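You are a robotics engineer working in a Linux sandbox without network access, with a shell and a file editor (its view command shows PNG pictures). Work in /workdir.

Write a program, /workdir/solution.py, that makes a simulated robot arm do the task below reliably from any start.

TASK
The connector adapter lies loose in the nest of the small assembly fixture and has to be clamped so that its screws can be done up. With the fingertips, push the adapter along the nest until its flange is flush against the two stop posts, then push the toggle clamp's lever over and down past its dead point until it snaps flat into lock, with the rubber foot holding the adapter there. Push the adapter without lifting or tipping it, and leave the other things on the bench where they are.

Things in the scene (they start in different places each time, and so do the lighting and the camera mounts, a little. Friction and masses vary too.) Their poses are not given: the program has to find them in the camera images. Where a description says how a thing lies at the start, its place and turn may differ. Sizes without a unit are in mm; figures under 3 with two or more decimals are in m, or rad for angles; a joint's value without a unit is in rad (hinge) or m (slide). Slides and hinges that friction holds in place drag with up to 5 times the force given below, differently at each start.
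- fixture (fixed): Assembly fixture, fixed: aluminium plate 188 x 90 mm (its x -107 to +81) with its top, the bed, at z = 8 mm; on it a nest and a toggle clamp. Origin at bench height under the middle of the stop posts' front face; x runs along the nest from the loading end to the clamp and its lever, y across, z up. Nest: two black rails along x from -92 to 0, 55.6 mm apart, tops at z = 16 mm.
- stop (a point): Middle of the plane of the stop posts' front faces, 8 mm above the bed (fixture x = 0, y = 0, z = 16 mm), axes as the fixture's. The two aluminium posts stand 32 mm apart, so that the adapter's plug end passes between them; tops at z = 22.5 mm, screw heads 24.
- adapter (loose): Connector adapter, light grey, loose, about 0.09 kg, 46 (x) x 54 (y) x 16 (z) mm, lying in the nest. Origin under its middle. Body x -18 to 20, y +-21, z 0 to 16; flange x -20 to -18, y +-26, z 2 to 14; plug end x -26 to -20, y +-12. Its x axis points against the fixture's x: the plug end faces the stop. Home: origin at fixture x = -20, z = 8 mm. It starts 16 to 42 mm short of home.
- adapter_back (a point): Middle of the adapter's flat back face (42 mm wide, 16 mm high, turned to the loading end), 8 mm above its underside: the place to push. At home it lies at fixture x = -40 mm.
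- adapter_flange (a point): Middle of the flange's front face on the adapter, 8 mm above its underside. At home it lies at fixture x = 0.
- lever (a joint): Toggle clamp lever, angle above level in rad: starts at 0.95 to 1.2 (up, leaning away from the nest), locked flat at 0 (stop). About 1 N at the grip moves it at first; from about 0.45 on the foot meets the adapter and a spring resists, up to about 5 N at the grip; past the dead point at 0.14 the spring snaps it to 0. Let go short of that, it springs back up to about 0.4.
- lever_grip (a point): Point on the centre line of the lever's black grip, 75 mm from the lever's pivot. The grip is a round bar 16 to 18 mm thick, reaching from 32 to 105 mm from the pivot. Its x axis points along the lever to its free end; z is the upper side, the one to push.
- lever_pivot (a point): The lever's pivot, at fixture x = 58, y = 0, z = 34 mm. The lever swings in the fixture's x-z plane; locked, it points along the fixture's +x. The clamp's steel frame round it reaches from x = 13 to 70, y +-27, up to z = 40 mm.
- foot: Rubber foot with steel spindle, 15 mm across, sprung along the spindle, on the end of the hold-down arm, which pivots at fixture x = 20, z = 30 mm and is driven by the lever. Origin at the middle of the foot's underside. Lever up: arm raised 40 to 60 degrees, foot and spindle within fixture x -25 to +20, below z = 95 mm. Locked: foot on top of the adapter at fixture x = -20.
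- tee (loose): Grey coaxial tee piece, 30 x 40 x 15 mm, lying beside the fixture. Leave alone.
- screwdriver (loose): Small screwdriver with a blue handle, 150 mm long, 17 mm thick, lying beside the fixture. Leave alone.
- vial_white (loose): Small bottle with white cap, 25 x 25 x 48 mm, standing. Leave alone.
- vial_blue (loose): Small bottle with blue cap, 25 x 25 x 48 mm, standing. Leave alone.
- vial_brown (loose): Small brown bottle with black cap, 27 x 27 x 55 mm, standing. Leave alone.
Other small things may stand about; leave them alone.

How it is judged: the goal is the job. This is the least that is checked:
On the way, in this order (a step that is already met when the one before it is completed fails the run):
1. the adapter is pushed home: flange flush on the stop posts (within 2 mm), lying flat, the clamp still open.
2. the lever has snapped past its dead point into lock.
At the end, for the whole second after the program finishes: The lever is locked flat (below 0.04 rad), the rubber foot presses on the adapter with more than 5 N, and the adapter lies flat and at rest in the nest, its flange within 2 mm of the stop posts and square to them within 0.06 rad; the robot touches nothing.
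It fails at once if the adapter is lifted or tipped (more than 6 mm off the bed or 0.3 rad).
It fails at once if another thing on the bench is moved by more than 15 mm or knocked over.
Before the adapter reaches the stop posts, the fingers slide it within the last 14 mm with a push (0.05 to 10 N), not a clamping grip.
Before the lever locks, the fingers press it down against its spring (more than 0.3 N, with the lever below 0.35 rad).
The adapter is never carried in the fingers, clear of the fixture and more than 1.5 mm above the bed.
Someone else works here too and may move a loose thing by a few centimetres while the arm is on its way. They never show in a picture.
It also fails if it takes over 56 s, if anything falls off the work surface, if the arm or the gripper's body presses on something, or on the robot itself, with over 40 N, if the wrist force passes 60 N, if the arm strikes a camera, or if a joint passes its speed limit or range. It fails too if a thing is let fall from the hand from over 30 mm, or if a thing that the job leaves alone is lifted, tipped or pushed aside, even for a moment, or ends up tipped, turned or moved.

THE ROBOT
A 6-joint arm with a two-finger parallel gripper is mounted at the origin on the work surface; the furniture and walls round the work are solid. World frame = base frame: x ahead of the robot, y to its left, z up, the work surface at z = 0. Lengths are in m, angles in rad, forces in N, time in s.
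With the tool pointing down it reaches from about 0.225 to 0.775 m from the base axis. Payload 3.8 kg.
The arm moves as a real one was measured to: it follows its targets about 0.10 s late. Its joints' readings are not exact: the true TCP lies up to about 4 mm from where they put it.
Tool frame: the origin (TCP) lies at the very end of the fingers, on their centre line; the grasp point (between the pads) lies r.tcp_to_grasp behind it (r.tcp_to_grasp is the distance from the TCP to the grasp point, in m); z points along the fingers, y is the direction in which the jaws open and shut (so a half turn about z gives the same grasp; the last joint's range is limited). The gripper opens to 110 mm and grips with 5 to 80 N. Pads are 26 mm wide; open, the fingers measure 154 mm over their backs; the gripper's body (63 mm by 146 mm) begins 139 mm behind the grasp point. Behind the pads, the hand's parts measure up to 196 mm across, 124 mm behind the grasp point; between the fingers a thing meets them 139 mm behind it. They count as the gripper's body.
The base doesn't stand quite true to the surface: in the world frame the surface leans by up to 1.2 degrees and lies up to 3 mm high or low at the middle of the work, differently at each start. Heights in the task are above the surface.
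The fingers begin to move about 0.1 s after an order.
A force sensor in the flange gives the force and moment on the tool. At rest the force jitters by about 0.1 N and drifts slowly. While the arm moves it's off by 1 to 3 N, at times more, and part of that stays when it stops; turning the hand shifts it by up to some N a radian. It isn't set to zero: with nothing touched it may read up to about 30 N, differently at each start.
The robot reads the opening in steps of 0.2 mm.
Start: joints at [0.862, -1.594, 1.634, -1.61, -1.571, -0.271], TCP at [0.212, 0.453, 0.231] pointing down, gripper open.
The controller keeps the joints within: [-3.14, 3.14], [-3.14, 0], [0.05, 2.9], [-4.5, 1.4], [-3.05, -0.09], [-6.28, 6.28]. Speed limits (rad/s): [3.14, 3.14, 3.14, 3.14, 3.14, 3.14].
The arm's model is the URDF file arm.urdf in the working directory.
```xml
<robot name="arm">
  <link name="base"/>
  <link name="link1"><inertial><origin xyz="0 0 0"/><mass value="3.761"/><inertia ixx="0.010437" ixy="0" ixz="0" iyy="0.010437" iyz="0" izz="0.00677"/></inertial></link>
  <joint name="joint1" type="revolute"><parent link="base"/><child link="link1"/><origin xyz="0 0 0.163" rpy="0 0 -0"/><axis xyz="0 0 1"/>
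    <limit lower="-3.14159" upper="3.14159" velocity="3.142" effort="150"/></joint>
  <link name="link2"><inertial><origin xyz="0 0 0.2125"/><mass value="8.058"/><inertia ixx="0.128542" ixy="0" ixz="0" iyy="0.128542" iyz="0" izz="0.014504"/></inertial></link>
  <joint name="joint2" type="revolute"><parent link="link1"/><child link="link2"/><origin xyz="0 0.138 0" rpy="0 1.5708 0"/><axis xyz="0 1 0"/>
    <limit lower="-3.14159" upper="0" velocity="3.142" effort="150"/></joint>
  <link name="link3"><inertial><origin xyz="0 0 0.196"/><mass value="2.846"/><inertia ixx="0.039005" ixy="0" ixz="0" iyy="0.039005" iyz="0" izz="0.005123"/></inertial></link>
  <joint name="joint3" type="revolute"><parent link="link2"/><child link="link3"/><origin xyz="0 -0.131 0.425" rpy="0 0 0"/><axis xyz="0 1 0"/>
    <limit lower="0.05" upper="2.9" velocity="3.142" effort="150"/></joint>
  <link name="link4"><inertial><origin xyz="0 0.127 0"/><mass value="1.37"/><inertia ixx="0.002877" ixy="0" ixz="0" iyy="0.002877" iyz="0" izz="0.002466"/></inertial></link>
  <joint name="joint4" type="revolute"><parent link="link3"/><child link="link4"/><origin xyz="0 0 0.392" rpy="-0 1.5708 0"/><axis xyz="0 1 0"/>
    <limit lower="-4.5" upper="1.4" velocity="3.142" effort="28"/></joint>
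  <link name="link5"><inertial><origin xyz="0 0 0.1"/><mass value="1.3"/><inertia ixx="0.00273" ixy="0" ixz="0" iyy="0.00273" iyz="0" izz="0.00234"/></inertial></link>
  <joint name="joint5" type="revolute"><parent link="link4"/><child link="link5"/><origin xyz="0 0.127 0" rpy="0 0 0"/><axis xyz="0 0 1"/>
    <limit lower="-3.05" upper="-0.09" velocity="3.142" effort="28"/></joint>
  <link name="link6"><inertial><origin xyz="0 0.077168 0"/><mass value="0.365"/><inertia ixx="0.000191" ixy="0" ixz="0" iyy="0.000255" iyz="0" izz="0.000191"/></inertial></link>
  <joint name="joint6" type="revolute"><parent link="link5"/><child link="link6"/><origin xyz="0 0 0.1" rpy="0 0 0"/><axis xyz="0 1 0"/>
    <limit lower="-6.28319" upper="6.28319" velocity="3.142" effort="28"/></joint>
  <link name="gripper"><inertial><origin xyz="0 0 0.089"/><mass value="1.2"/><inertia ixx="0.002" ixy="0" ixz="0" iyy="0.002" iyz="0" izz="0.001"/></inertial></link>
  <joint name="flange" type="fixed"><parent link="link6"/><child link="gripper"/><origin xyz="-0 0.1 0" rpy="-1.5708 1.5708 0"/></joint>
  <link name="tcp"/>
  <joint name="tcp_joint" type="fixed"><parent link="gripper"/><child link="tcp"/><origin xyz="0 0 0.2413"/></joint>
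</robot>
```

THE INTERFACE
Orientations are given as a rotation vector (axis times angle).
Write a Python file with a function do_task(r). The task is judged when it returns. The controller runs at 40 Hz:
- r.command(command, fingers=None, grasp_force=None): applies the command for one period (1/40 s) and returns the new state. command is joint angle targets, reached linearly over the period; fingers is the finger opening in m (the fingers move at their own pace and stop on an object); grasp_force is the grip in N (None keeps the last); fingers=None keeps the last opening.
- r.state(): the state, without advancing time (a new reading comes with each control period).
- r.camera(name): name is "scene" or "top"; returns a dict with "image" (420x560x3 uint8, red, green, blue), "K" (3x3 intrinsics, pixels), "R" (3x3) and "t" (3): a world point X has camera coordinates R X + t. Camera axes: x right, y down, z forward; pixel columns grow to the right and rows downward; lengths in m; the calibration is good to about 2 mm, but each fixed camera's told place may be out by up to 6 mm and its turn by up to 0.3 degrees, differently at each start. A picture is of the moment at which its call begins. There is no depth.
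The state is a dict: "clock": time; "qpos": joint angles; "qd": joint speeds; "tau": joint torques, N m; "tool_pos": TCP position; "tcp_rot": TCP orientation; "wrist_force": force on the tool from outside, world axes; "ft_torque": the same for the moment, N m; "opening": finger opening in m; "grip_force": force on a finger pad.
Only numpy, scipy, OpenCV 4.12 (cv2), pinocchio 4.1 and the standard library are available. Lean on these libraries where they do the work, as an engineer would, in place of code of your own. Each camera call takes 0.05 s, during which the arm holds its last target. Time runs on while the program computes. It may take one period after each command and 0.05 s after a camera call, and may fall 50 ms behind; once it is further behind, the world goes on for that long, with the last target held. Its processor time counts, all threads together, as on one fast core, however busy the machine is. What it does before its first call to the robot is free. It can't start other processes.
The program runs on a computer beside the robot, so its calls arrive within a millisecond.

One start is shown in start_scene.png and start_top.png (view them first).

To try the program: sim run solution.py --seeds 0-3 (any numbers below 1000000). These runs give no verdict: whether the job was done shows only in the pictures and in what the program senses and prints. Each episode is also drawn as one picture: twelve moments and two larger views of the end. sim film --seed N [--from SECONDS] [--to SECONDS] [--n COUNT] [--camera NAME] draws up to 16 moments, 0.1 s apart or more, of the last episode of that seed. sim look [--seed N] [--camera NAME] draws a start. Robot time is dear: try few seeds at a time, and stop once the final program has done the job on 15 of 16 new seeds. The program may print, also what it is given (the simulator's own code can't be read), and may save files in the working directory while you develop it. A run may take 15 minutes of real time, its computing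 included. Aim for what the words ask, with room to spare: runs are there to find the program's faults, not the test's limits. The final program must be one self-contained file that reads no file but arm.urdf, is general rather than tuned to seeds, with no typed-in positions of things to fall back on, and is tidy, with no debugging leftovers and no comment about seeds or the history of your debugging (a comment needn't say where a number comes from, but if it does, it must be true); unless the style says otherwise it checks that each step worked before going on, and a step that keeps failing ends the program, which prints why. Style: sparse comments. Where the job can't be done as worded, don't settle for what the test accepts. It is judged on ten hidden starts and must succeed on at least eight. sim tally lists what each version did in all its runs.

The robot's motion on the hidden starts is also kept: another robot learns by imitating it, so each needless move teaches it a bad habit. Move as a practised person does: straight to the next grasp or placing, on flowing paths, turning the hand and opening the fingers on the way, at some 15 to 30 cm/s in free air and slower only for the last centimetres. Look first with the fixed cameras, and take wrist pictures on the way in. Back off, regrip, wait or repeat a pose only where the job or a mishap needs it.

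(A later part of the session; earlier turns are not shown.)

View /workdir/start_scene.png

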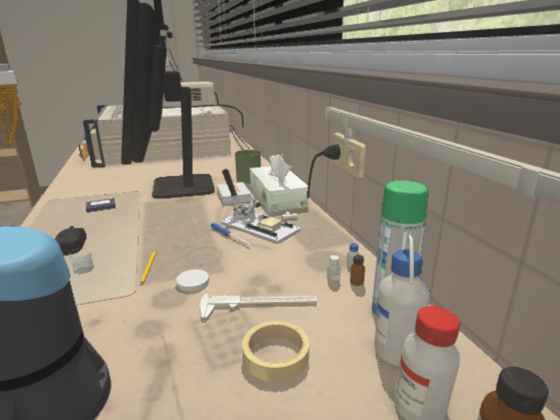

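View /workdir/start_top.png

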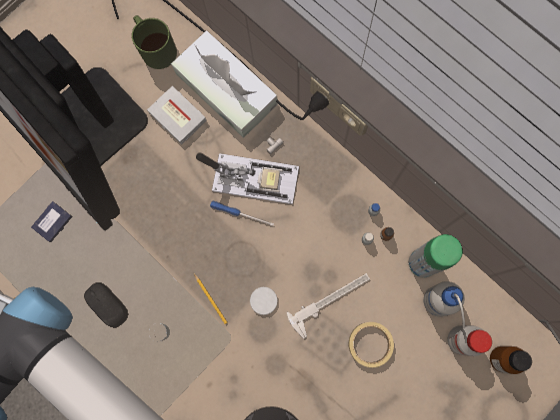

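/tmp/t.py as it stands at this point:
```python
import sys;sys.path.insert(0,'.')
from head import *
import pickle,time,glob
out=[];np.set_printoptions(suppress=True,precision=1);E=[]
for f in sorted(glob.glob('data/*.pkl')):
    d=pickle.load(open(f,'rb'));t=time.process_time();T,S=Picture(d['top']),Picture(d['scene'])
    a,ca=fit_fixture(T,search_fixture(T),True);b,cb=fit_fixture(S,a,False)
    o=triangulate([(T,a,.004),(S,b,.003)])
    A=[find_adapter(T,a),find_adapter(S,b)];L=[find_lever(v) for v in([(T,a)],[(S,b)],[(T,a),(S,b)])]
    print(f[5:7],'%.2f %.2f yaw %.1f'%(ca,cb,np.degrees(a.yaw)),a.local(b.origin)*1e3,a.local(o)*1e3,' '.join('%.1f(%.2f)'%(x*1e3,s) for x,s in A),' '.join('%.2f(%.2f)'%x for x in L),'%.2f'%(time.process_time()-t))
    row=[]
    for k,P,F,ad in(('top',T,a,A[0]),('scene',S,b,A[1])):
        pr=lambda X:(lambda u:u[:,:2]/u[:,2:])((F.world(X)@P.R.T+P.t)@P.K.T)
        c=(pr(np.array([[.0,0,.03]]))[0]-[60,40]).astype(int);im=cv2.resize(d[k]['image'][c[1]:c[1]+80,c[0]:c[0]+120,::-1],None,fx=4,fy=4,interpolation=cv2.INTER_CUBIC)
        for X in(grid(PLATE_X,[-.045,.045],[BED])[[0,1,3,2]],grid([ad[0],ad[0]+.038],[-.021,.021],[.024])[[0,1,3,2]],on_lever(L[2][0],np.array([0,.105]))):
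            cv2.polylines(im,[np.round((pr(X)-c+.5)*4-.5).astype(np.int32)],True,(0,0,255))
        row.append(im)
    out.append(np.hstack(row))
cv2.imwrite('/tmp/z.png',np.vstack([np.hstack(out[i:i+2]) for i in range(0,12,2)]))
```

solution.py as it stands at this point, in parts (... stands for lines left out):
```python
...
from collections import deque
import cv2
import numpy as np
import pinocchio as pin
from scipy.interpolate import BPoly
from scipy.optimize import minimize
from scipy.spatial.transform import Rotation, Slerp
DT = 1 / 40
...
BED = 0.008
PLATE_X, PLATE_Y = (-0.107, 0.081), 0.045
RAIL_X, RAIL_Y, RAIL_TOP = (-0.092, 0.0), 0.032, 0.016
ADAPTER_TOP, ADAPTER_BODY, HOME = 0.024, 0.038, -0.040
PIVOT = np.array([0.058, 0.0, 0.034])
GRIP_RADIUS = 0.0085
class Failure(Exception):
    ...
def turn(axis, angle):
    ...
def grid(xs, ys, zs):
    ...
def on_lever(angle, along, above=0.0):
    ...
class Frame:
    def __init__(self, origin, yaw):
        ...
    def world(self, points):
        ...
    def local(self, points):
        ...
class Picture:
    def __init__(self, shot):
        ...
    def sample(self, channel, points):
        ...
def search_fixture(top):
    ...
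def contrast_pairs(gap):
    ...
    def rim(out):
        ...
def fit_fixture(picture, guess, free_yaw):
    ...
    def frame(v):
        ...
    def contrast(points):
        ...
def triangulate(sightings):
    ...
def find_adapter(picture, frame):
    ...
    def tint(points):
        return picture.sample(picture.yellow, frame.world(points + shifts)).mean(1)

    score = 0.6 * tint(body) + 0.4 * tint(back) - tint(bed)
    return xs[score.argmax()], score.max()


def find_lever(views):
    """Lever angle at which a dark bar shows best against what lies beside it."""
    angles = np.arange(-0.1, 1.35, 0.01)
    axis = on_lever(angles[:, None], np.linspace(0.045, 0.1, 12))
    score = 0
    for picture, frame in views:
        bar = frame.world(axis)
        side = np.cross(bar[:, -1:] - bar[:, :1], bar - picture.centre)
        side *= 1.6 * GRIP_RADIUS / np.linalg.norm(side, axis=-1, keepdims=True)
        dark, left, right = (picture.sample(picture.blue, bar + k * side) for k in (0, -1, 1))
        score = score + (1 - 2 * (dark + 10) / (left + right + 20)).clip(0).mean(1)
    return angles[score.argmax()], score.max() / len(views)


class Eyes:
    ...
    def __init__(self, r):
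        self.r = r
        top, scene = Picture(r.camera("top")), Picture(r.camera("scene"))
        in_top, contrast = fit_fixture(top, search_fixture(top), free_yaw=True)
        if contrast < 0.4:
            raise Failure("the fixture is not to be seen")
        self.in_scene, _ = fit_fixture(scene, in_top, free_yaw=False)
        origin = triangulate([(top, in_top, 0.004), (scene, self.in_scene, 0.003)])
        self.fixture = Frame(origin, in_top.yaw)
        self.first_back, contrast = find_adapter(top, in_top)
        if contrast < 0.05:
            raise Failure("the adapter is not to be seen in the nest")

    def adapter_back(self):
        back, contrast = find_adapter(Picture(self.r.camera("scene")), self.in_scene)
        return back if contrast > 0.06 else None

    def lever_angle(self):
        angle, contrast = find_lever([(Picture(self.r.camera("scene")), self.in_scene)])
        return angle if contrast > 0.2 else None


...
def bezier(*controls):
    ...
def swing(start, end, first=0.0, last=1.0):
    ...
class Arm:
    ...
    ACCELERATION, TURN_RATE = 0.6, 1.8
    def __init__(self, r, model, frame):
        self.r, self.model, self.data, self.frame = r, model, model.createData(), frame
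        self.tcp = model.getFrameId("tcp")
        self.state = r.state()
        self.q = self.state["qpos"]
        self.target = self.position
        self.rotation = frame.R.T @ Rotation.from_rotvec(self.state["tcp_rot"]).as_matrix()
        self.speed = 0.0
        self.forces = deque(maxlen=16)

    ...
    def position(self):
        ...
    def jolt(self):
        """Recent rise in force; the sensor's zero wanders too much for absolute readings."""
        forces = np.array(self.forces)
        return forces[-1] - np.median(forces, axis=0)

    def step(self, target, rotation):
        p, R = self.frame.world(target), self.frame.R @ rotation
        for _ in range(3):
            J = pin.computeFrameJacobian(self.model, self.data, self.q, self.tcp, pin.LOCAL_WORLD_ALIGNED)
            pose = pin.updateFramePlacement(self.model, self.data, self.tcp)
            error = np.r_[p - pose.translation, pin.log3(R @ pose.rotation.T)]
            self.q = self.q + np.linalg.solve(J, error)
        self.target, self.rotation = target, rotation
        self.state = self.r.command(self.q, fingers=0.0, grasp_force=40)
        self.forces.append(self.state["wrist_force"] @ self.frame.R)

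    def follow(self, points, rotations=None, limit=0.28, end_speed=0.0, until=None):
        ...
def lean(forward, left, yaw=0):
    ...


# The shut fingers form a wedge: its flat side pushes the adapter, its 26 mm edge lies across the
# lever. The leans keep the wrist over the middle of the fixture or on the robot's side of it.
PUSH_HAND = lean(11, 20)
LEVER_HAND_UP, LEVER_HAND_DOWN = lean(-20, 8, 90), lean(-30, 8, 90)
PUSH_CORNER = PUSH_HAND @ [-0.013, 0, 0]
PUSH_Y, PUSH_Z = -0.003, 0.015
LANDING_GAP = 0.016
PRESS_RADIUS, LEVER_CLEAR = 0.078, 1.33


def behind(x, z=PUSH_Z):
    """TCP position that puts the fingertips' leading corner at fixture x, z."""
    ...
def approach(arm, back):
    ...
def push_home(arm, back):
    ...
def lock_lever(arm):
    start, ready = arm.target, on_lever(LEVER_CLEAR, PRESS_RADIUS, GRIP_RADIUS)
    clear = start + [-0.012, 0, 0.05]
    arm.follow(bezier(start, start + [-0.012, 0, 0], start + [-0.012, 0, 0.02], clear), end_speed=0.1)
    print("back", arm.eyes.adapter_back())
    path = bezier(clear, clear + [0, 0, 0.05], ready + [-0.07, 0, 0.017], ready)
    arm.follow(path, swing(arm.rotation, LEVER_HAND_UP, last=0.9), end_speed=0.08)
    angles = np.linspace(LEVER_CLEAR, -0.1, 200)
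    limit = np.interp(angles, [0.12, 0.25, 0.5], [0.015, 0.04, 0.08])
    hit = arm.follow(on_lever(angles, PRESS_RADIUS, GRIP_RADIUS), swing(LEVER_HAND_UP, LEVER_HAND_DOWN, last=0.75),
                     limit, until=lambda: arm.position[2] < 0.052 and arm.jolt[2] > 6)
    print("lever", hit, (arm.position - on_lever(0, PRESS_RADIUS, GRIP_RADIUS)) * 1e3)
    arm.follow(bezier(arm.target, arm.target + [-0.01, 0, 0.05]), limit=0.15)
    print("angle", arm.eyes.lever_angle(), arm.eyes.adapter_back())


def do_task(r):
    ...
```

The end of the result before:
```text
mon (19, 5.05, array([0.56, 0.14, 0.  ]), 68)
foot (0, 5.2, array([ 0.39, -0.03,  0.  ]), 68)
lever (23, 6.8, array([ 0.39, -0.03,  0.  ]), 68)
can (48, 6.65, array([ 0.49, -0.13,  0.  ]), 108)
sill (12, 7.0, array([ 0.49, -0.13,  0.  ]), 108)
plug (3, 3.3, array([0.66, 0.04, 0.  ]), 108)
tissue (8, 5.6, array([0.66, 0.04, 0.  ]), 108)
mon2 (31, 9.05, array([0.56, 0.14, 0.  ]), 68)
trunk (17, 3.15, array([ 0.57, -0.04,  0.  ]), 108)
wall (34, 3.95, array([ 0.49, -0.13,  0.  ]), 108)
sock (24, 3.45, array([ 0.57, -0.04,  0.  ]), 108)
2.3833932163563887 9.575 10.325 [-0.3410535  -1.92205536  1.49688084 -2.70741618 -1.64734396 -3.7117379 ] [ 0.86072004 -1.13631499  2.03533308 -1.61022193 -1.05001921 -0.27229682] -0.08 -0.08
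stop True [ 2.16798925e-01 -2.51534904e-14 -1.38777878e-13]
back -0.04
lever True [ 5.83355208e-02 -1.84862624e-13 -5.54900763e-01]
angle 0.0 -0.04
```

```bash
cd /workdir; sed -i 's/\[-0.012, 0, 0.05\]/[-0.016, 0, 0.06]/; s/\[-0.012, 0, 0\], start + \[-0.012, 0, 0.02\]/[-0.014, 0, 0], start + [-0.016, 0, 0.02]/; s/clear + \[0, 0, 0.05\], ready + \[-0.07, 0, 0.017\]/clear + [0, 0, 0.06], ready + [-0.08, 0, 0.02]/' tail.py; cat head.py tail.py > solution.py; cat solution.py wrap.py > dev.py; python3 dry.py | head -6; sim run dev.py --seeds 3
```

```text
mon (19, 5.05, array([0.56, 0.14, 0.  ]), 68)
foot (0, 5.2, array([ 0.39, -0.03,  0.  ]), 68)
lever (23, 7.0, array([ 0.39, -0.03,  0.  ]), 88)
can (46, 6.7, array([ 0.49, -0.13,  0.  ]), 108)
sill (5, 6.95, array([0.66, 0.04, 0.  ]), 108)
plug (3, 3.3, array([0.66, 0.04, 0.  ]), 108)
seed 3: ran (12.42 s, 0.07 s of it while the program computed)
  peaks (forces smoothed over 0.04 s; joint_speed as a share of its limit): {'wrist_N': 9.36, 'joint_speed': 0.64}
  printed:
    -0.07949999999999997 -0.08099999999999997
    stop True [ 1.52732811 -0.0392878   0.19378248]
    back -0.04299999999999994
    lever True [ 0.66229769 -0.57807671 -4.76173295]
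    angle 0.029999999999999943 -0.04299999999999994
    log 553701
seed 3 drawn, picture: /workdir/pics/film_14_3.png
1 run
```

View /workdir/pics/film_14_3.png

```bash
cd /workdir; cat > show.py <<'E'
import sys,pickle,solution as S,clear as C,numpy as np,pinocchio as pin
np.set_printoptions(suppress=True,precision=1,linewidth=150,sign=' ',floatmode='fixed')
def load(k):
    log,pics=pickle.load(open(f'logs/{k}.pkl','rb'))
    class R:
        def camera(s,n):return [p[2] for p in pics if p[1]==n][0]
    e=S.Eyes(R());f=e.fixture;rows=[]
    for q,s in log:
        pin.framesForwardKinematics(C.m,C.dt,q)
        rows.append(np.r_[s['clock'],f.local(C.dt.oMf[C.F].translation)*1e3,f.local(s['tool_pos'])*1e3,s['wrist_force']@f.R])
    return np.array(rows),pics,e
if __name__=='__main__':
    A,pics,e=load(sys.argv[1]);a,b,k=map(float,sys.argv[2:5])
    for r in A[(A[:,0]>=a)&(A[:,0]<=b)][::int(k)]:print('%.3f'%r[0],r[1:4],r[4:7],r[7:])
E
python3 show.py 553701 2.8 6.3 1;python3 show.py 553701 7.4 12 2
```

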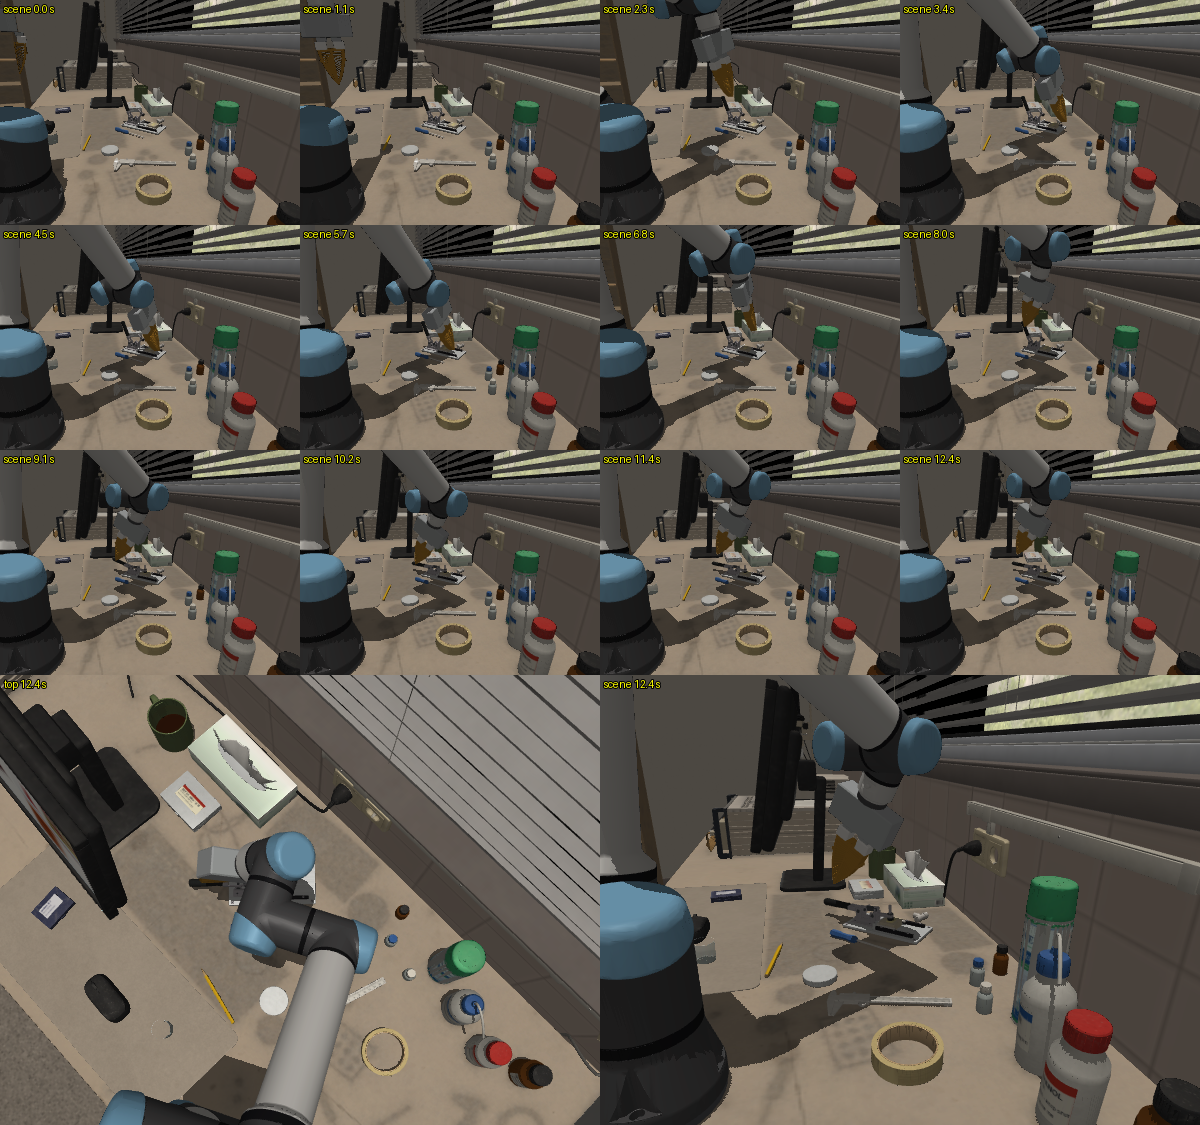

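```text
2.817 [-105.5    5.8   99.7] [-99.1  19.6 117.6] [-0.3 -3.2  0.5]
2.842 [-106.4    3.4   94.7] [-101.2   15.5  112.8] [-0.5 -4.1  1.3]
2.867 [-107.0    1.5   89.9] [-102.9   11.8  107.9] [-1.1 -3.7 -0.0]
2.892 [-107.5    0.1   85.4] [-104.3    8.6  103.0] [-0.4 -2.9 -0.5]
2.917 [-107.8   -1.0   81.1] [-105.4    5.9   98.1] [ 0.2 -2.8 -0.9]
2.942 [-108.0   -1.8   77.1] [-106.2    3.8   93.2] [-0.5 -2.8 -1.1]
2.967 [-108.1   -2.3   73.5] [-106.8    2.0   88.5] [-0.9 -3.7 -1.2]
2.992 [-108.2   -2.7   70.2] [-107.3    0.6   84.1] [-0.4 -3.1 -0.0]
3.017 [-108.2   -2.9   67.3] [-107.6   -0.5   80.0] [-0.5 -3.2 -1.0]
3.042 [-108.3   -3.0   64.7] [-107.9   -1.3   76.2] [-0.7 -2.4 -0.0]
3.067 [-108.3   -3.0   62.5] [-108.0   -1.8   72.7] [-0.5 -2.1  0.1]
3.142 [-108.4   -3.0   60.3] [-108.1   -2.4   64.9] [ 0.1 -1.9 -1.3]
3.167 [-108.6   -3.0   57.8] [-108.2   -2.5   63.5] [ 0.1 -2.3  0.4]
3.192 [-108.7   -3.0   55.3] [-108.3   -2.8   62.2] [ 0.1 -2.2  0.6]
3.217 [-108.9   -3.0   52.8] [-108.5   -3.0   60.6] [-0.9 -2.6  1.7]
3.242 [-109.0   -3.0   50.3] [-108.6   -3.1   58.7] [-0.5 -2.3  0.9]
3.267 [-109.1   -3.0   47.8] [-108.7   -3.1   56.6] [ 0.0 -2.5  0.5]
3.292 [-109.2   -3.0   45.4] [-108.8   -3.1   54.3] [-0.2 -2.1  0.2]
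3.317 [-109.2   -3.0   43.1] [-108.9   -3.1   51.9] [-0.7 -2.6  0.8]
3.342 [-109.3   -3.0   41.0] [-109.0   -3.1   49.5] [-0.3 -1.8 -0.5]
3.367 [-109.3   -3.0   39.0] [-109.1   -3.1   47.1] [-0.1 -2.1 -0.7]
3.392 [-109.4   -3.0   37.2] [-109.2   -3.0   44.8] [-0.6 -1.8  0.0]
3.417 [-109.4   -3.0   35.4] [-109.2   -3.0   42.6] [ 0.0 -2.1  0.2]
3.442 [-109.4   -3.0   33.8] [-109.3   -3.0   40.5] [-0.2 -1.7  0.5]
3.467 [-109.4   -3.0   32.3] [-109.3   -3.0   38.5] [ 0.3 -2.5 -0.1]
3.492 [-109.4   -3.0   30.9] [-109.4   -3.0   36.7] [-0.3 -2.7  0.6]
3.517 [-109.4   -3.0   29.6] [-109.4   -2.9   35.0] [ 0.3 -2.3  0.2]
3.542 [-109.4   -3.0   28.3] [-109.4   -2.9   33.4] [ 0.7 -1.8  0.4]
3.567 [-109.3   -3.0   27.2] [-109.4   -2.9   31.9] [ 0.6 -1.7  0.6]
3.592 [-109.3   -3.0   26.1] [-109.4   -2.9   30.5] [ 0.3 -2.3  0.3]
3.617 [-109.2   -3.0   25.1] [-109.3   -2.9   29.2] [ 0.1 -2.2 -0.5]
3.642 [-109.1   -3.0   24.1] [-109.3   -3.0   28.0] [-0.3 -2.2  0.2]
3.667 [-109.0   -3.0   23.1] [-109.3   -3.0   26.9] [-0.2 -1.9  0.2]
3.692 [-108.9   -3.0   22.1] [-109.2   -3.0   25.8] [ 0.1 -2.0  0.0]
3.717 [-108.7   -3.0   21.1] [-109.1   -3.0   24.8] [ 0.0 -2.1  0.4]
3.742 [-108.5   -3.0   20.2] [-109.0   -3.0   23.7] [ 0.8 -2.9  1.1]
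3.767 [-108.1   -3.0   19.2] [-108.9   -3.0   22.7] [ 0.5 -3.0  0.5]
3.792 [-107.5   -3.0   18.4] [-108.7   -3.0   21.8] [ 0.2 -2.8  0.4]
3.817 [-106.7   -3.0   17.8] [-108.5   -3.0   20.8] [ 0.1 -3.0  0.8]
3.842 [-105.8   -3.0   17.6] [-108.1   -3.0   19.9] [-0.2 -2.1  0.1]
3.867 [-104.8   -3.0   17.5] [-107.6   -3.0   19.2] [ 0.0 -1.9 -0.2]
3.892 [-103.8   -3.0   17.5] [-106.9   -2.9   18.5] [ 0.1 -2.5  0.1]
3.917 [-102.6   -3.0   17.5] [-106.1   -2.9   18.1] [ 0.3 -2.7  0.0]
3.942 [-101.3   -3.0   17.5] [-105.2   -2.9   17.8] [ 0.2 -2.4  0.2]
3.967 [-100.1   -3.0   17.5] [-104.2   -2.9   17.6] [ 0.4 -2.5  0.2]
3.992 [-98.8  -3.0  17.5] [-103.2   -2.9   17.5] [-0.6 -3.0 -0.1]
4.017 [-97.6  -3.0  17.5] [-102.0   -2.9   17.5] [-0.4 -3.3 -0.1]
4.042 [-96.3  -3.0  17.5] [-100.8   -3.0   17.5] [-1.1 -2.5  0.1]
4.067 [-95.1  -3.0  17.5] [-99.6  -3.0  17.5] [-0.7 -2.3  0.4]
4.092 [-93.8  -3.0  17.5] [-98.4  -3.0  17.5] [-0.3 -1.8  1.0]
4.117 [-92.6  -3.0  17.5] [-97.1  -3.0  17.5] [-0.7 -2.6  0.4]
4.142 [-91.3  -3.0  17.5] [-95.9  -3.0  17.5] [-0.5 -2.7 -0.5]
4.167 [-90.1  -3.0  17.5] [-94.7  -3.0  17.5] [ 0.0 -2.9  0.0]
4.192 [-88.8  -3.0  17.5] [-93.4  -3.0  17.5] [ 0.1 -2.7 -0.2]
4.217 [-87.6  -3.0  17.5] [-92.2  -3.0  17.5] [-0.3 -3.3  0.2]
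4.242 [-86.3  -3.0  17.5] [-90.9  -3.0  17.5] [-0.4 -2.9 -0.3]
4.267 [-85.1  -3.0  17.5] [-89.7  -3.0  17.5] [ 0.0 -3.3 -0.4]
4.292 [-83.8  -3.0  17.5] [-88.4  -3.0  17.5] [-0.8 -2.8  0.1]
4.317 [-82.6  -3.0  17.5] [-87.2  -3.0  17.5] [-0.3 -2.3 -0.2]
4.342 [-81.3  -3.0  17.5] [-85.9  -3.0  17.5] [-1.5 -1.7 -0.2]
4.367 [-80.1  -3.0  17.5] [-84.7  -3.0  17.5] [-1.1 -2.2  0.4]
4.392 [-78.8  -3.0  17.5] [-83.4  -3.0  17.5] [-0.8 -1.7  0.2]
4.417 [-77.6  -3.0  17.5] [-82.2  -3.0  17.5] [-0.3 -2.1  0.2]
4.442 [-76.3  -3.0  17.5] [-80.9  -3.0  17.5] [-0.4 -2.2  0.5]
4.467 [-75.1  -3.0  17.5] [-79.7  -3.0  17.5] [-0.3 -2.3  0.5]
4.492 [-73.8  -3.0  17.5] [-78.4  -3.0  17.5] [-0.4 -2.2  0.7]
4.517 [-72.6  -3.0  17.5] [-77.2  -3.0  17.5] [-0.1 -2.0 -0.0]
4.542 [-71.3  -3.0  17.5] [-75.9  -3.0  17.5] [-0.2 -1.9 -0.1]
4.567 [-70.1  -3.0  17.5] [-74.7  -3.0  17.5] [-0.1 -2.3  0.2]
4.592 [-68.8  -3.0  17.5] [-73.4  -3.0  17.5] [-0.9 -2.9  0.7]
4.617 [-67.6  -3.0  17.5] [-72.2  -3.0  17.5] [-0.1 -2.6  0.0]
4.642 [-66.3  -3.0  17.5] [-70.9  -3.0  17.5] [ 0.5 -1.7  0.0]
4.667 [-65.1  -3.0  17.5] [-69.7  -3.0  17.5] [-0.2 -2.5 -0.1]
4.692 [-64.2  -3.0  17.5] [-68.4  -3.0  17.5] [-0.4 -2.6  0.3]
4.717 [-63.7  -3.0  17.5] [-67.2  -3.0  17.5] [ 0.4 -2.1  0.1]
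4.742 [-63.3  -3.0  17.5] [-66.1  -3.0  17.5] [ 0.3 -2.3 -0.1]
4.767 [-63.0  -3.0  17.5] [-65.2  -3.0  17.5] [ 0.4 -1.7 -0.0]
4.792 [-62.7  -3.0  17.5] [-64.5  -3.0  17.5] [ 0.1 -2.4  0.2]
4.817 [-62.4  -3.0  17.5] [-63.9  -3.0  17.5] [ 0.7 -2.1  0.5]
4.842 [-62.1  -3.0  17.5] [-63.4  -3.0  17.5] [ 0.5 -2.3  0.3]
4.867 [-61.8  -3.0  17.5] [-63.0  -3.0  17.5] [ 0.4 -2.2  0.4]
4.892 [-61.5  -3.0  17.5] [-62.7  -3.0  17.5] [ 0.4 -2.4  0.2]
4.917 [-61.2  -3.0  17.5] [-62.4  -3.0  17.5] [-0.3 -2.0 -0.1]
4.942 [-60.9  -3.0  17.5] [-62.1  -3.0  17.5] [-0.4 -2.0 -0.2]
4.967 [-60.6  -3.0  17.5] [-61.8  -3.0  17.5] [-0.3 -1.9 -0.2]
4.992 [-60.3  -3.0  17.5] [-61.5  -3.0  17.5] [-0.4 -1.5 -0.4]
5.017 [-60.0  -3.0  17.5] [-61.2  -3.0  17.5] [-0.5 -2.3 -0.3]
5.042 [-59.7  -3.0  17.5] [-60.9  -3.0  17.5] [-0.5 -2.6 -0.3]
5.067 [-59.4  -3.0  17.5] [-60.6  -3.0  17.5] [-0.9 -3.2  0.2]
5.092 [-59.1  -3.0  17.5] [-60.3  -3.0  17.5] [-0.9 -2.9  0.2]
5.117 [-58.8  -3.0  17.5] [-60.0  -3.0  17.5] [-0.8 -3.1  0.2]
5.142 [-58.5  -3.0  17.5] [-59.7  -3.0  17.5] [-0.6 -2.8  0.2]
5.167 [-58.2  -3.0  17.5] [-59.4  -3.0  17.5] [-0.4 -2.8 -0.6]
5.192 [-57.9  -3.0  17.5] [-59.1  -3.0  17.5] [-0.2 -2.8  0.1]
5.217 [-57.6  -3.0  17.5] [-58.8  -3.0  17.5] [-0.4 -2.4 -0.5]
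5.242 [-57.3  -3.0  17.5] [-58.5  -3.0  17.5] [-0.1 -2.8 -0.1]
5.267 [-57.0  -3.0  17.5] [-58.2  -3.0  17.5] [-0.1 -2.7 -0.6]
5.292 [-56.7  -3.0  17.5] [-57.9  -3.0  17.5] [-0.1 -2.8 -0.4]
5.317 [-56.4  -3.0  17.5] [-57.6  -3.0  17.5] [-0.6 -2.7  0.4]
5.342 [-56.1  -3.0  17.5] [-57.3  -3.0  17.5] [-0.3 -2.4 -0.2]
5.367 [-55.8  -3.0  17.5] [-57.0  -3.0  17.5] [-0.3 -2.7  0.2]
5.392 [-55.5  -3.0  17.5] [-56.7  -3.0  17.5] [-0.5 -2.4  0.2]
5.417 [-55.2  -3.0  17.5] [-56.4  -3.0  17.5] [-0.7 -2.5  0.1]
5.442 [-54.9  -3.0  17.5] [-56.1  -3.0  17.5] [-0.5 -2.8  0.4]
5.467 [-54.6  -3.0  17.5] [-55.8  -3.0  17.5] [-0.4 -2.6  0.2]
5.492 [-54.3  -3.0  17.5] [-55.5  -3.0  17.5] [-0.8 -2.9 -0.2]
5.517 [-54.0  -3.0  17.5] [-55.2  -3.0  17.5] [-0.2 -2.7 -0.1]
5.542 [-53.7  -3.0  17.5] [-54.9  -3.0  17.5] [-0.7 -3.0 -0.4]
5.567 [-53.4  -3.0  17.5] [-54.6  -3.0  17.5] [-0.4 -2.9  0.3]
5.592 [-53.1  -3.0  17.5] [-54.3  -3.0  17.5] [-0.4 -2.9  0.0]
5.617 [-52.8  -3.0  17.5] [-54.0  -3.0  17.5] [-0.6 -3.1 -0.3]
5.642 [-52.5  -3.0  17.5] [-53.7  -3.0  17.5] [-0.9 -3.0 -0.2]
5.667 [-52.2  -3.0  17.5] [-53.4  -3.0  17.5] [-0.5 -2.6  0.5]
5.692 [-51.9  -3.0  17.5] [-53.1  -3.0  17.5] [-0.5 -2.7  0.2]
5.717 [-51.6  -3.0  17.5] [-52.8  -3.0  17.5] [-0.2 -3.0  0.7]
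5.742 [-51.3  -3.0  17.5] [-52.5  -3.0  17.5] [-0.7 -3.2  0.7]
5.767 [-51.0  -3.0  17.5] [-52.2  -3.0  17.5] [-0.6 -3.0  0.7]
5.792 [-50.7  -3.0  17.5] [-51.9  -3.0  17.5] [-1.2 -3.2  0.2]
5.817 [-50.4  -3.0  17.5] [-51.7  -3.0  17.6] [-2.8 -3.8  0.3]
5.842 [-50.1  -3.0  17.5] [-51.5  -3.0  17.6] [-4.3 -3.1  0.1]
5.867 [-49.8  -3.0  17.5] [-51.4  -3.0  17.6] [-5.0 -3.4 -0.0]
5.892 [-51.4  -3.0  17.6] [-51.2  -3.0  17.7] [-5.6 -3.0 -0.2]
5.917 [-51.6  -3.0  17.6] [-51.3  -3.0  17.7] [-5.5 -2.8 -0.4]
5.942 [-52.1  -3.0  17.6] [-51.4  -3.1  17.8] [-4.3 -3.1 -0.5]
5.967 [-53.0  -3.0  17.7] [-51.6  -3.1  17.8] [-2.6 -3.1 -0.2]
5.992 [-54.3  -3.0  18.0] [-51.9  -3.1  17.7] [-0.8 -2.6 -0.4]
6.017 [-55.8  -3.0  18.5] [-52.3  -3.0  17.7] [ 1.1 -2.6 -0.6]
6.042 [-57.6  -3.0  19.4] [-53.0  -3.0  17.8] [ 1.0 -2.2 -0.1]
6.067 [-59.4  -3.0  20.9] [-54.0  -3.0  18.0] [ 0.8 -2.5 -0.3]
6.092 [-61.0  -3.0  23.1] [-55.3  -2.9  18.5] [ 1.0 -2.4 -0.8]
6.117 [-62.5  -3.0  25.8] [-56.7  -2.9  19.4] [ 0.7 -2.5 -1.1]
6.142 [-63.7  -3.0  29.1] [-58.3  -2.8  20.7] [-0.1 -2.4 -1.4]
6.167 [-64.7  -3.0  32.8] [-59.8  -2.8  22.5] [-0.3 -2.4 -0.9]
6.192 [-65.4  -3.0  36.9] [-61.2  -2.7  24.8] [-0.3 -2.9 -1.2]
6.217 [-66.0  -3.0  41.4] [-62.5  -2.7  27.6] [-0.2 -1.1 -1.4]
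6.242 [-66.5  -3.0  46.3] [-63.6  -2.8  31.0] [ 0.2 -1.6 -0.6]
6.267 [-66.8  -3.0  51.5] [-64.5  -2.8  34.7] [ 0.9 -2.2 -1.7]
6.292 [-67.1  -3.0  56.3] [-65.3  -2.8  38.9] [ 0.1 -2.5 -1.1]
7.417 [ 19.5  -0.4 122.4] [  1.5  -0.9 124.5] [-1.8 -0.9 -0.2]
7.467 [ 31.1  -0.2 120.2] [ 11.0  -0.8 123.4] [-1.8 -2.1  0.9]
7.517 [ 41.5  -0.1 118.1] [ 21.6  -0.8 121.8] [-1.4 -2.9 -1.2]
7.567 [ 50.3  -0.1 116.1] [ 32.3  -0.7 119.8] [-1.5 -2.5 -0.2]
7.617 [ 57.8  -0.0 114.4] [ 42.2  -0.6 117.8] [-0.2 -1.2 -0.4]
7.667 [ 63.8  -0.0 112.9] [ 50.9  -0.2 115.8] [-0.4 -0.8  0.7]
7.717 [ 68.3  -0.0 111.8] [ 58.2  -0.1 114.1] [-0.8 -0.9 -0.1]
7.767 [  72.3    0.0  111.2] [ 64.0  -0.0 112.8] [-0.6 -0.8 -0.5]
7.817 [  76.2    0.0  110.3] [ 68.7  -0.0 111.9] [-1.2 -0.9  0.7]
7.867 [ 80.0  -0.0 109.3] [ 72.9  -0.0 111.0] [-1.3 -1.0  0.7]
7.917 [ 83.8  -0.0 108.1] [ 76.9  -0.0 110.1] [-1.1 -0.7  0.7]
7.967 [ 87.6  -0.0 106.7] [ 80.8  -0.0 109.1] [-0.7 -1.0  0.4]
8.017 [  91.2    0.0  105.1] [  84.6    0.0  107.8] [-1.3 -0.7  1.3]
8.067 [  94.8    0.0  103.3] [ 88.1  -0.1 106.4] [-3.2 -1.0  1.5]
8.117 [ 98.3  -0.0 101.3] [ 91.7  -0.1 104.8] [-3.7 -0.9  2.2]
8.167 [101.6  -0.0  99.2] [ 95.2  -0.2 103.0] [-3.3 -0.8  1.4]
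8.217 [104.9  -0.0  96.9] [ 98.6  -0.2 101.0] [-2.4 -0.2  1.6]
8.267 [ 108.0    0.0   94.4] [102.0  -0.2  98.8] [-2.1 -0.9  3.0]
8.317 [111.0  -0.0  91.8] [105.2  -0.2  96.5] [-2.9 -0.7  3.0]
8.367 [ 113.9    0.0   89.1] [108.4  -0.2  94.1] [-2.3 -0.6  3.4]
8.417 [ 116.6    0.0   86.1] [111.4  -0.2  91.5] [-2.3 -0.5  2.5]
8.467 [ 119.2    0.0   83.1] [114.3  -0.3  88.7] [-1.4 -1.1  3.4]
8.517 [121.6  -0.0  79.9] [117.0  -0.3  85.8] [-1.0 -2.2  3.3]
8.567 [123.8  -0.0  76.7] [119.6  -0.3  82.8] [-0.1 -2.0  3.2]
8.617 [125.7  -0.0  73.7] [122.0  -0.3  79.6] [-0.2 -0.8  3.7]
8.667 [127.2  -0.0  70.9] [124.1  -0.3  76.5] [ 0.3 -1.1  4.1]
8.717 [128.6  -0.0  68.3] [126.0  -0.2  73.6] [ 0.6 -1.0  3.3]
8.767 [ 129.7    0.0   66.0] [127.5  -0.3  70.9] [ 0.8 -1.4  4.1]
8.817 [130.6  -0.0  63.8] [128.8  -0.3  68.4] [ 0.6 -1.7  4.5]
8.867 [ 131.4    0.0   61.8] [130.0  -0.4  66.2] [ 0.7 -0.8  4.9]
8.917 [132.0  -0.0  60.0] [130.9  -0.4  64.1] [ 1.1 -1.3  5.7]
8.967 [ 132.6    0.0   58.4] [131.7  -0.5  62.2] [ 1.3 -2.5  5.3]
9.017 [133.0  -0.0  57.0] [132.4  -0.4  60.4] [ 1.6 -2.1  5.6]
9.067 [133.4  -0.0  55.7] [133.0  -0.4  58.8] [ 2.6 -2.1  5.4]
9.117 [ 133.7    0.0   54.6] [133.4  -0.4  57.4] [ 1.8 -2.3  5.2]
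9.167 [ 134.0    0.0   53.6] [133.8  -0.4  56.2] [ 2.0 -1.8  5.4]
9.217 [134.2  -0.0  52.7] [134.1  -0.4  55.0] [ 2.3 -1.3  5.0]
9.267 [ 134.4    0.0   51.9] [134.4  -0.4  54.0] [ 1.9 -1.2  4.6]
9.317 [134.6  -0.0  51.2] [134.6  -0.3  53.1] [ 2.0 -1.5  4.2]
9.367 [ 134.7    0.0   50.4] [134.8  -0.3  52.3] [ 2.0 -1.1  3.8]
9.417 [134.9  -0.0  49.7] [134.9  -0.3  51.5] [ 1.7 -1.4  3.7]
9.467 [135.0  -0.0  49.0] [135.1  -0.3  50.7] [ 1.5 -1.3  3.8]
9.517 [ 135.2    0.0   48.2] [135.2  -0.3  50.0] [ 1.4 -1.7  3.6]
9.567 [ 135.3    0.0   47.5] [135.4  -0.2  49.2] [ 1.1 -2.1  3.6]
9.617 [135.4  -0.0  46.8] [135.5  -0.2  48.5] [ 1.0 -1.5  3.2]
9.667 [ 135.5    0.0   46.0] [135.6  -0.2  47.7] [ 1.2 -1.8  2.9]
9.717 [ 135.6    0.0   45.3] [135.7  -0.2  46.9] [ 0.8 -1.7  2.9]
9.767 [135.7  -0.0  44.5] [135.8  -0.2  46.2] [ 0.9 -1.8  2.9]
9.817 [135.8  -0.0  43.8] [135.9  -0.2  45.4] [ 0.9 -1.9  2.1]
9.867 [135.9  -0.0  43.1] [136.0  -0.1  44.6] [ 0.8 -1.1  1.8]
9.917 [136.0  -0.0  42.3] [136.0  -0.1  43.9] [ 0.5 -1.2  1.9]
9.967 [136.1  -0.0  41.6] [136.1  -0.1  43.1] [-0.1 -1.3  1.6]
10.017 [ 136.2    0.0   40.8] [136.2  -0.1  42.3] [ 0.9 -1.5  1.6]
10.067 [136.2  -0.0  40.1] [136.2  -0.1  41.6] [ 0.9 -1.3  1.0]
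10.117 [136.3  -0.0  39.3] [136.3  -0.1  40.8] [ 0.4 -1.0  1.8]
10.167 [ 136.3    0.0   38.6] [136.4  -0.2  40.2] [ 0.2 -1.4  3.7]
10.217 [ 136.4    0.0   37.8] [136.5  -0.3  39.5] [-0.3 -0.9  5.1]
10.267 [136.4  -0.0  37.1] [136.5  -0.4  38.9] [-0.9 -0.6  6.8]
10.317 [136.4  -0.0  36.3] [136.6  -0.5  38.3] [-0.6  0.1  8.6]
10.367 [136.6  -0.5  38.0] [136.7  -0.6  37.7] [-0.5  1.1 10.3]
10.417 [136.5  -0.5  38.7] [136.8  -0.6  37.8] [-0.8  1.6  8.4]
10.467 [136.1  -0.5  40.9] [136.7  -0.7  38.6] [-0.1  1.3  6.0]
10.517 [135.4  -0.5  44.4] [136.4  -0.6  39.9] [ 0.6  0.1  2.4]
10.567 [134.4  -0.5  49.4] [135.9  -0.4  42.2] [ 0.2 -0.7 -1.2]
10.617 [133.1  -0.5  55.8] [135.1  -0.3  45.8] [-1.3 -0.8 -1.7]
10.667 [131.6  -0.5  63.0] [134.0  -0.3  51.0] [-1.0 -0.8 -1.5]
10.717 [130.2  -0.5  70.3] [132.8  -0.4  57.4] [-0.4 -1.8 -1.5]
10.767 [128.9  -0.5  76.7] [131.4  -0.5  64.3] [-0.6 -0.7 -0.8]
10.817 [127.9  -0.5  81.6] [130.0  -0.6  71.1] [ 0.2 -0.7  0.7]
10.867 [127.2  -0.5  85.2] [128.8  -0.7  77.1] [-1.2 -1.2  0.2]
10.917 [126.8  -0.5  87.3] [127.9  -0.8  81.8] [-1.2 -0.5  0.7]
10.967 [126.6  -0.5  88.0] [127.2  -0.8  85.1] [-0.5 -1.1  0.3]
```

```bash
cd /workdir; cat > zoom.py <<'E'
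import sys,cv2,numpy as np
from show import *
rows=[]
for k in sys.argv[1:]:
    A,pics,e=load(k);row=[]
    sc=[p for p in pics if p[1]=='scene']
    for t,n,c in (sc[1:3]+sc[-1:]):
        P=S.Picture(c);F=e.in_scene;b,s=S.find_adapter(P,F)
        pr=lambda X:(lambda u:u[:,:2]/u[:,2:])((F.world(X)@P.R.T+P.t)@P.K.T)
        o=(pr(np.array([[.02,0,.035]]))[0]-[65,30]).astype(int);im=cv2.resize(c['image'][o[1]:o[1]+64,o[0]:o[0]+130,::-1],None,fx=5,fy=5,interpolation=cv2.INTER_CUBIC)
        x=b if t<5 else -.04
        for X in np.vstack([S.grid([x],[-.021,.021],[.008,.024]),S.on_lever(0,np.array([0,.105]))]):
            cv2.circle(im,tuple(np.round((pr(X[None])[0]-o+.5)*5-.5).astype(int).tolist()),2,(0,0,255),-1)
        cv2.putText(im,'%s %.1f %.2f'%(k,b*1e3,s),(5,20),0,.6,(0,0,255),2);row.append(im)
    rows.append(np.hstack(row))
cv2.imwrite('/tmp/z.png',np.vstack(rows))
E
python3 zoom.py 553701
```

View /tmp/z.png

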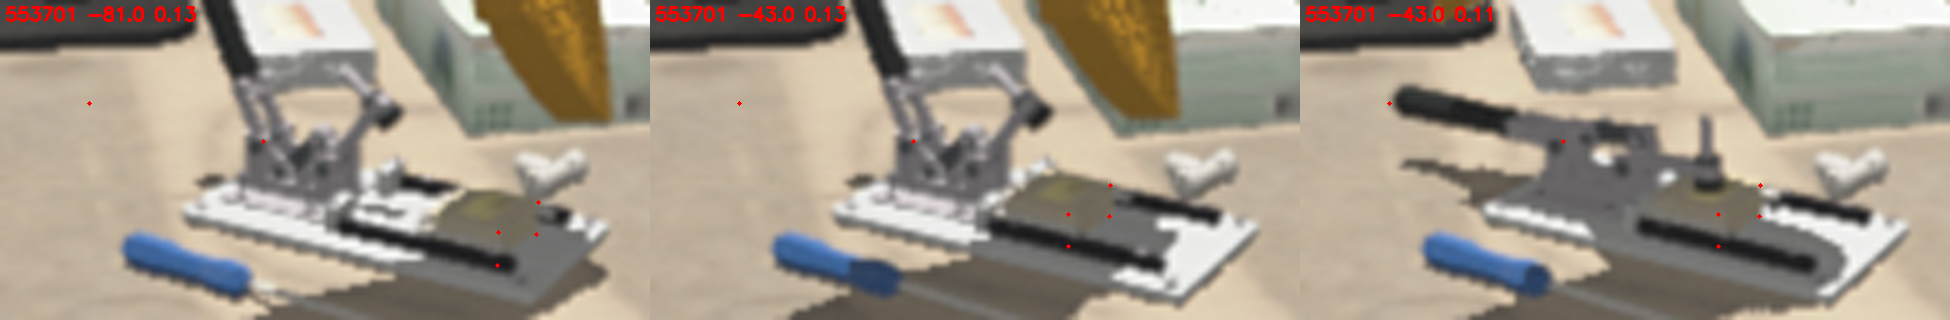

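```bash
cd /workdir; python3 - <<'E'
h=open('head.py').read()
h=h[:h.index('def find_lever')]+'''def find_lever(picture, frame):
    """Lever angle at which a dark bar shows best against what lies beside it, and the contrast."""
    angles = np.arange(-0.1, 1.3, 0.01)
    bar = frame.world(on_lever(angles[:, None], np.linspace(0.045, 0.1, 12)))
    side = np.cross(bar[:, -1:] - bar[:, :1], bar - picture.centre)
    side *= 1.6 * GRIP_RADIUS / np.linalg.norm(side, axis=-1, keepdims=True)
    dark, left, right = (picture.sample(picture.blue, bar + k * side) for k in (0, -1, 1))
    score = (1 - 2 * (dark + 10) / (left + right + 20)).clip(0).mean(1)
    return angles[score.argmax()], score.max()
'''
open('head.py','w').write(h)
t=open('tail.py').read()
t=t.replace('''            raise Failure("the adapter is not to be seen in the nest")
''','''            raise Failure("the adapter is not to be seen in the nest")
        self.nest_in_view = abs(find_adapter(scene, self.in_scene)[0] - self.first_back) < 0.005
''').replace('''    def adapter_back(self):
''','''    def adapter_back(self):
        if not self.nest_in_view:
            return None
''').replace('find_lever([(Picture(self.r.camera("scene")), self.in_scene)])','find_lever(Picture(self.r.camera("scene")), self.in_scene)')
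t=t.replace('deque(maxlen=16)','deque(maxlen=20)').replace('''        return forces[-1] - np.median(forces, axis=0)''','''        return forces[-1] - np.median(forces[:8], axis=0)''').replace('fingers=0.0,','fingers=0.002,')
t=t[:t.index('PUSH_Y, PUSH_Z')]+'''PUSH_Y, PUSH_Z, HOVER_Z = -0.003, 0.015, 0.06
LANDING_GAP = 0.015
PRESS_RADIUS, LEVER_CLEAR = 0.078, 1.33
CALIBRATION_SLACK = 0.013


def behind(x, z=PUSH_Z):
    """TCP position that puts the fingertips' leading corner at fixture x, z."""
    return np.array([x, PUSH_Y, z]) - PUSH_CORNER


def over_grip(angle, shift=0.0):
    return on_lever(angle, PRESS_RADIUS, GRIP_RADIUS) + [0, shift, 0]


def approach(arm, back):
    start, hover = arm.target, behind(back - LANDING_GAP, HOVER_Z)
    base = arm.frame.local(np.array([0, 0, start[2]]))
    # Swing round with the arm drawn in, as tall things stand further out.
    inward = 0.55 * start + 0.15 * hover + 0.3 * base
    above = hover + [0, 0, 0.1]
    path = bezier(start, inward, above + 0.25 * (base - above), above, hover)
    arm.follow(path, swing(arm.rotation, PUSH_HAND, last=0.85), end_speed=0.08)


def drop_into_nest(arm, x, z):
    """True if the fingertips got down to height z without meeting anything."""
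    path = bezier(arm.target, behind(x, 0.05), behind(x, 0.03), behind(x, z), behind(x, z), behind(x + 0.006, z))
    limit = np.interp(path[:, 2] - path[-1, 2], [0.008, 0.03], [0.04, 0.1])
    return not arm.follow(path, limit=limit, end_speed=0.04, until=lambda: arm.jolt[2] > 6)


def push_to_stop(arm, z):
    """How far past the expected place the push was stopped, or None if nothing stopped it."""
    path = bezier(arm.target, behind(HOME + CALIBRATION_SLACK + 0.002, z))
    limit = np.where(path[:, 0] < behind(HOME - 0.010)[0], 0.05, 0.013)
    if arm.follow(path, limit=limit, until=lambda: arm.jolt[0] < -4):
        return arm.position[0] - behind(HOME)[0]
    return None


def lift_from_nest(arm):
    offsets = [[0, 0, 0], [-0.012, 0, 0], [-0.014, 0, 0.02], [-0.014, 0, 0.06]]
    arm.follow(arm.target + bezier(*offsets), end_speed=0.1)


def seat_adapter(arm, eyes):
    back, z = eyes.adapter_back(), PUSH_Z
    for attempt in range(3):
        x = (eyes.first_back if back is None else back) - LANDING_GAP - 0.006 * attempt
        landed = drop_into_nest(arm, x, z)
        past = push_to_stop(arm, z) if landed else None
        lift_from_nest(arm)
        back = eyes.adapter_back()
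        if not landed:
            problem, z = "the fingers met something on the way down", z + 0.002
        elif past is None:
            problem, z = "no stop was felt", z - 0.003
        elif past < -CALIBRATION_SLACK or (back is not None and back < HOME - 0.007):
            problem = "the adapter stopped short of the posts"
        else:
            print(f"adapter home: stop felt {past * 1000:+.1f} mm from where expected")
            return
        print(problem)
        arm.speed = 0.0
    raise Failure(f"the adapter could not be pushed home: {problem}")


def cross_to_lever(arm):
    start, ready = arm.target, over_grip(LEVER_CLEAR)
    path = bezier(start, start + [0, 0, 0.06], ready + [-0.07, 0, 0.017], ready)
    arm.follow(path, swing(arm.rotation, LEVER_HAND_UP), end_speed=0.1)


def press_lever(arm, shift):
    """Follows the grip down to its stop; height above the expected stop, or None if none was felt."""
    flat = over_grip(0.0)[2]
    angles = np.linspace(LEVER_CLEAR, -CALIBRATION_SLACK / PRESS_RADIUS, 200)
    limit = np.interp(angles, [0.08, 0.25, 0.6], [0.02, 0.05, 0.1])

    def stopped():
        # Near the dead point the spring eases off, so a rise in force there is the stop.
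        return np.linalg.norm(arm.jolt) > 20 or (arm.position[2] < flat + 0.009 and arm.jolt[2] > 5)

    if arm.follow(over_grip(angles, shift), swing(arm.rotation, LEVER_HAND_DOWN, last=0.75), limit, until=stopped):
        return arm.position[2] - flat
    return None


def rise_along_arc(arm, angle, shift, hand):
    x, _, z = arm.target - PIVOT
    now = np.arctan2(z, x) - np.arctan2(GRIP_RADIUS, PRESS_RADIUS)
    path = over_grip(np.linspace(now, max(angle, now + 0.05), 200), np.linspace(arm.target[1], shift, 200))
    arm.follow(path, swing(arm.rotation, hand), limit=0.16)


def lock_lever(arm, eyes):
    for attempt, shift in enumerate((0.0, 0.008, -0.008)):
        if attempt:
            rise_along_arc(arm, LEVER_CLEAR, shift, LEVER_HAND_UP)
        height = press_lever(arm, shift)
        rise_along_arc(arm, 0.6, shift, arm.rotation)
        angle = eyes.lever_angle()
        felt = height is not None and height < 0.009
        if felt and (angle is None or angle < 0.15):
            seen = "not seen" if angle is None else f"seen at {angle:.2f} rad"
            print(f"lever locked: stop felt {height * 1000:+.1f} mm from where expected, lever {seen}")
            return
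        print("the lever did not stay down" if felt else "the lever's stop was not felt")
    raise Failure("the lever could not be locked")


def do_task(r):
    model = pin.buildModelFromUrdf("arm.urdf")
    try:
        eyes = Eyes(r)
        arm = Arm(r, model, eyes.fixture)
        approach(arm, eyes.first_back)
        seat_adapter(arm, eyes)
        cross_to_lever(arm)
        lock_lever(arm, eyes)
    except Failure as failure:
        print(f"stopped: {failure}")
'''
t=t.replace('''    return on_lever(angle, PRESS_RADIUS, GRIP_RADIUS) + [0, shift, 0]''','''    return on_lever(angle, PRESS_RADIUS, GRIP_RADIUS) + np.multiply.outer(shift, [0, 1, 0])''')
open('tail.py','w').write(t)
E
cat head.py tail.py > solution.py; cat solution.py wrap.py > dev.py; python3 dry.py
```

```text
mon (19, 4.9, array([0.56, 0.14, 0.  ]), 68)
foot (0, 5.05, array([ 0.39, -0.03,  0.  ]), 68)
lever (26, 7.05, array([0.66, 0.04, 0.  ]), 108)
can (52, 6.55, array([ 0.49, -0.13,  0.  ]), 108)
sill (11, 7.0, array([ 0.49, -0.13,  0.  ]), 108)
plug (4, 3.5, array([0.66, 0.04, 0.  ]), 108)
tissue (8, 5.5, array([0.66, 0.04, 0.  ]), 108)
mon2 (31, 8.4, array([0.56, 0.14, 0.  ]), 68)
trunk (18, 3.15, array([ 0.57, -0.04,  0.  ]), 108)
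wall (35, 3.95, array([ 0.49, -0.13,  0.  ]), 108)
sock (25, 3.6, array([ 0.57, -0.04,  0.  ]), 108)
2.2940761429062384 8.875 9.625 [-0.33020297 -1.92178935  1.52565638 -2.70738173 -1.64749179 -3.70352936] [ 0.86072193 -1.13624036  2.03530758 -1.61022183 -1.05001783 -0.27229493] adapter home: stop felt +0.1 mm from where expected
lever locked: stop felt -0.6 mm from where expected, lever seen at 0.00 rad
```

```bash
cd /workdir; sim run dev.py --seeds 8-11
```

```text
seed 8: ran (10.82 s, 0.07 s of it while the program computed)
  peaks (forces smoothed over 0.04 s; joint_speed as a share of its limit): {'wrist_N': 6.92, 'joint_speed': 0.63}
  printed:
    adapter home: stop felt +2.2 mm from where expected
    lever locked: stop felt -4.8 mm from where expected, lever seen at 0.01 rad
    log 075400
seed 9: ran (10.98 s, 0.08 s of it while the program computed)
  peaks (forces smoothed over 0.04 s; joint_speed as a share of its limit): {'wrist_N': 6.91, 'joint_speed': 0.64}
  printed:
    adapter home: stop felt -2.3 mm from where expected
    lever locked: stop felt -2.5 mm from where expected, lever seen at 0.03 rad
    log 678326
seed 10: ran (11.13 s, 0.08 s of it while the program computed)
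  peaks (forces smoothed over 0.04 s; joint_speed as a share of its limit): {'wrist_N': 7.12, 'joint_speed': 0.63}
  printed:
    adapter home: stop felt -0.6 mm from where expected
    lever locked: stop felt -2.4 mm from where expected, lever seen at 0.06 rad
    log 053283
seed 11: ran (11.97 s, 0.09 s of it while the program computed)
  peaks (forces smoothed over 0.04 s; joint_speed as a share of its limit): {'wrist_N': 7.78, 'joint_speed': 0.67}
  printed:
    adapter home: stop felt +6.4 mm from where expected
    lever locked: stop felt -7.2 mm from where expected, lever seen at 0.01 rad
    log 517218
seed 8 drawn, picture: /workdir/pics/film_18_8.png
seed 9 drawn, picture: /workdir/pics/film_18_9.png
seed 10 drawn, picture: /workdir/pics/film_18_10.png
seed 11 drawn, picture: /workdir/pics/film_18_11.png
4 run
```

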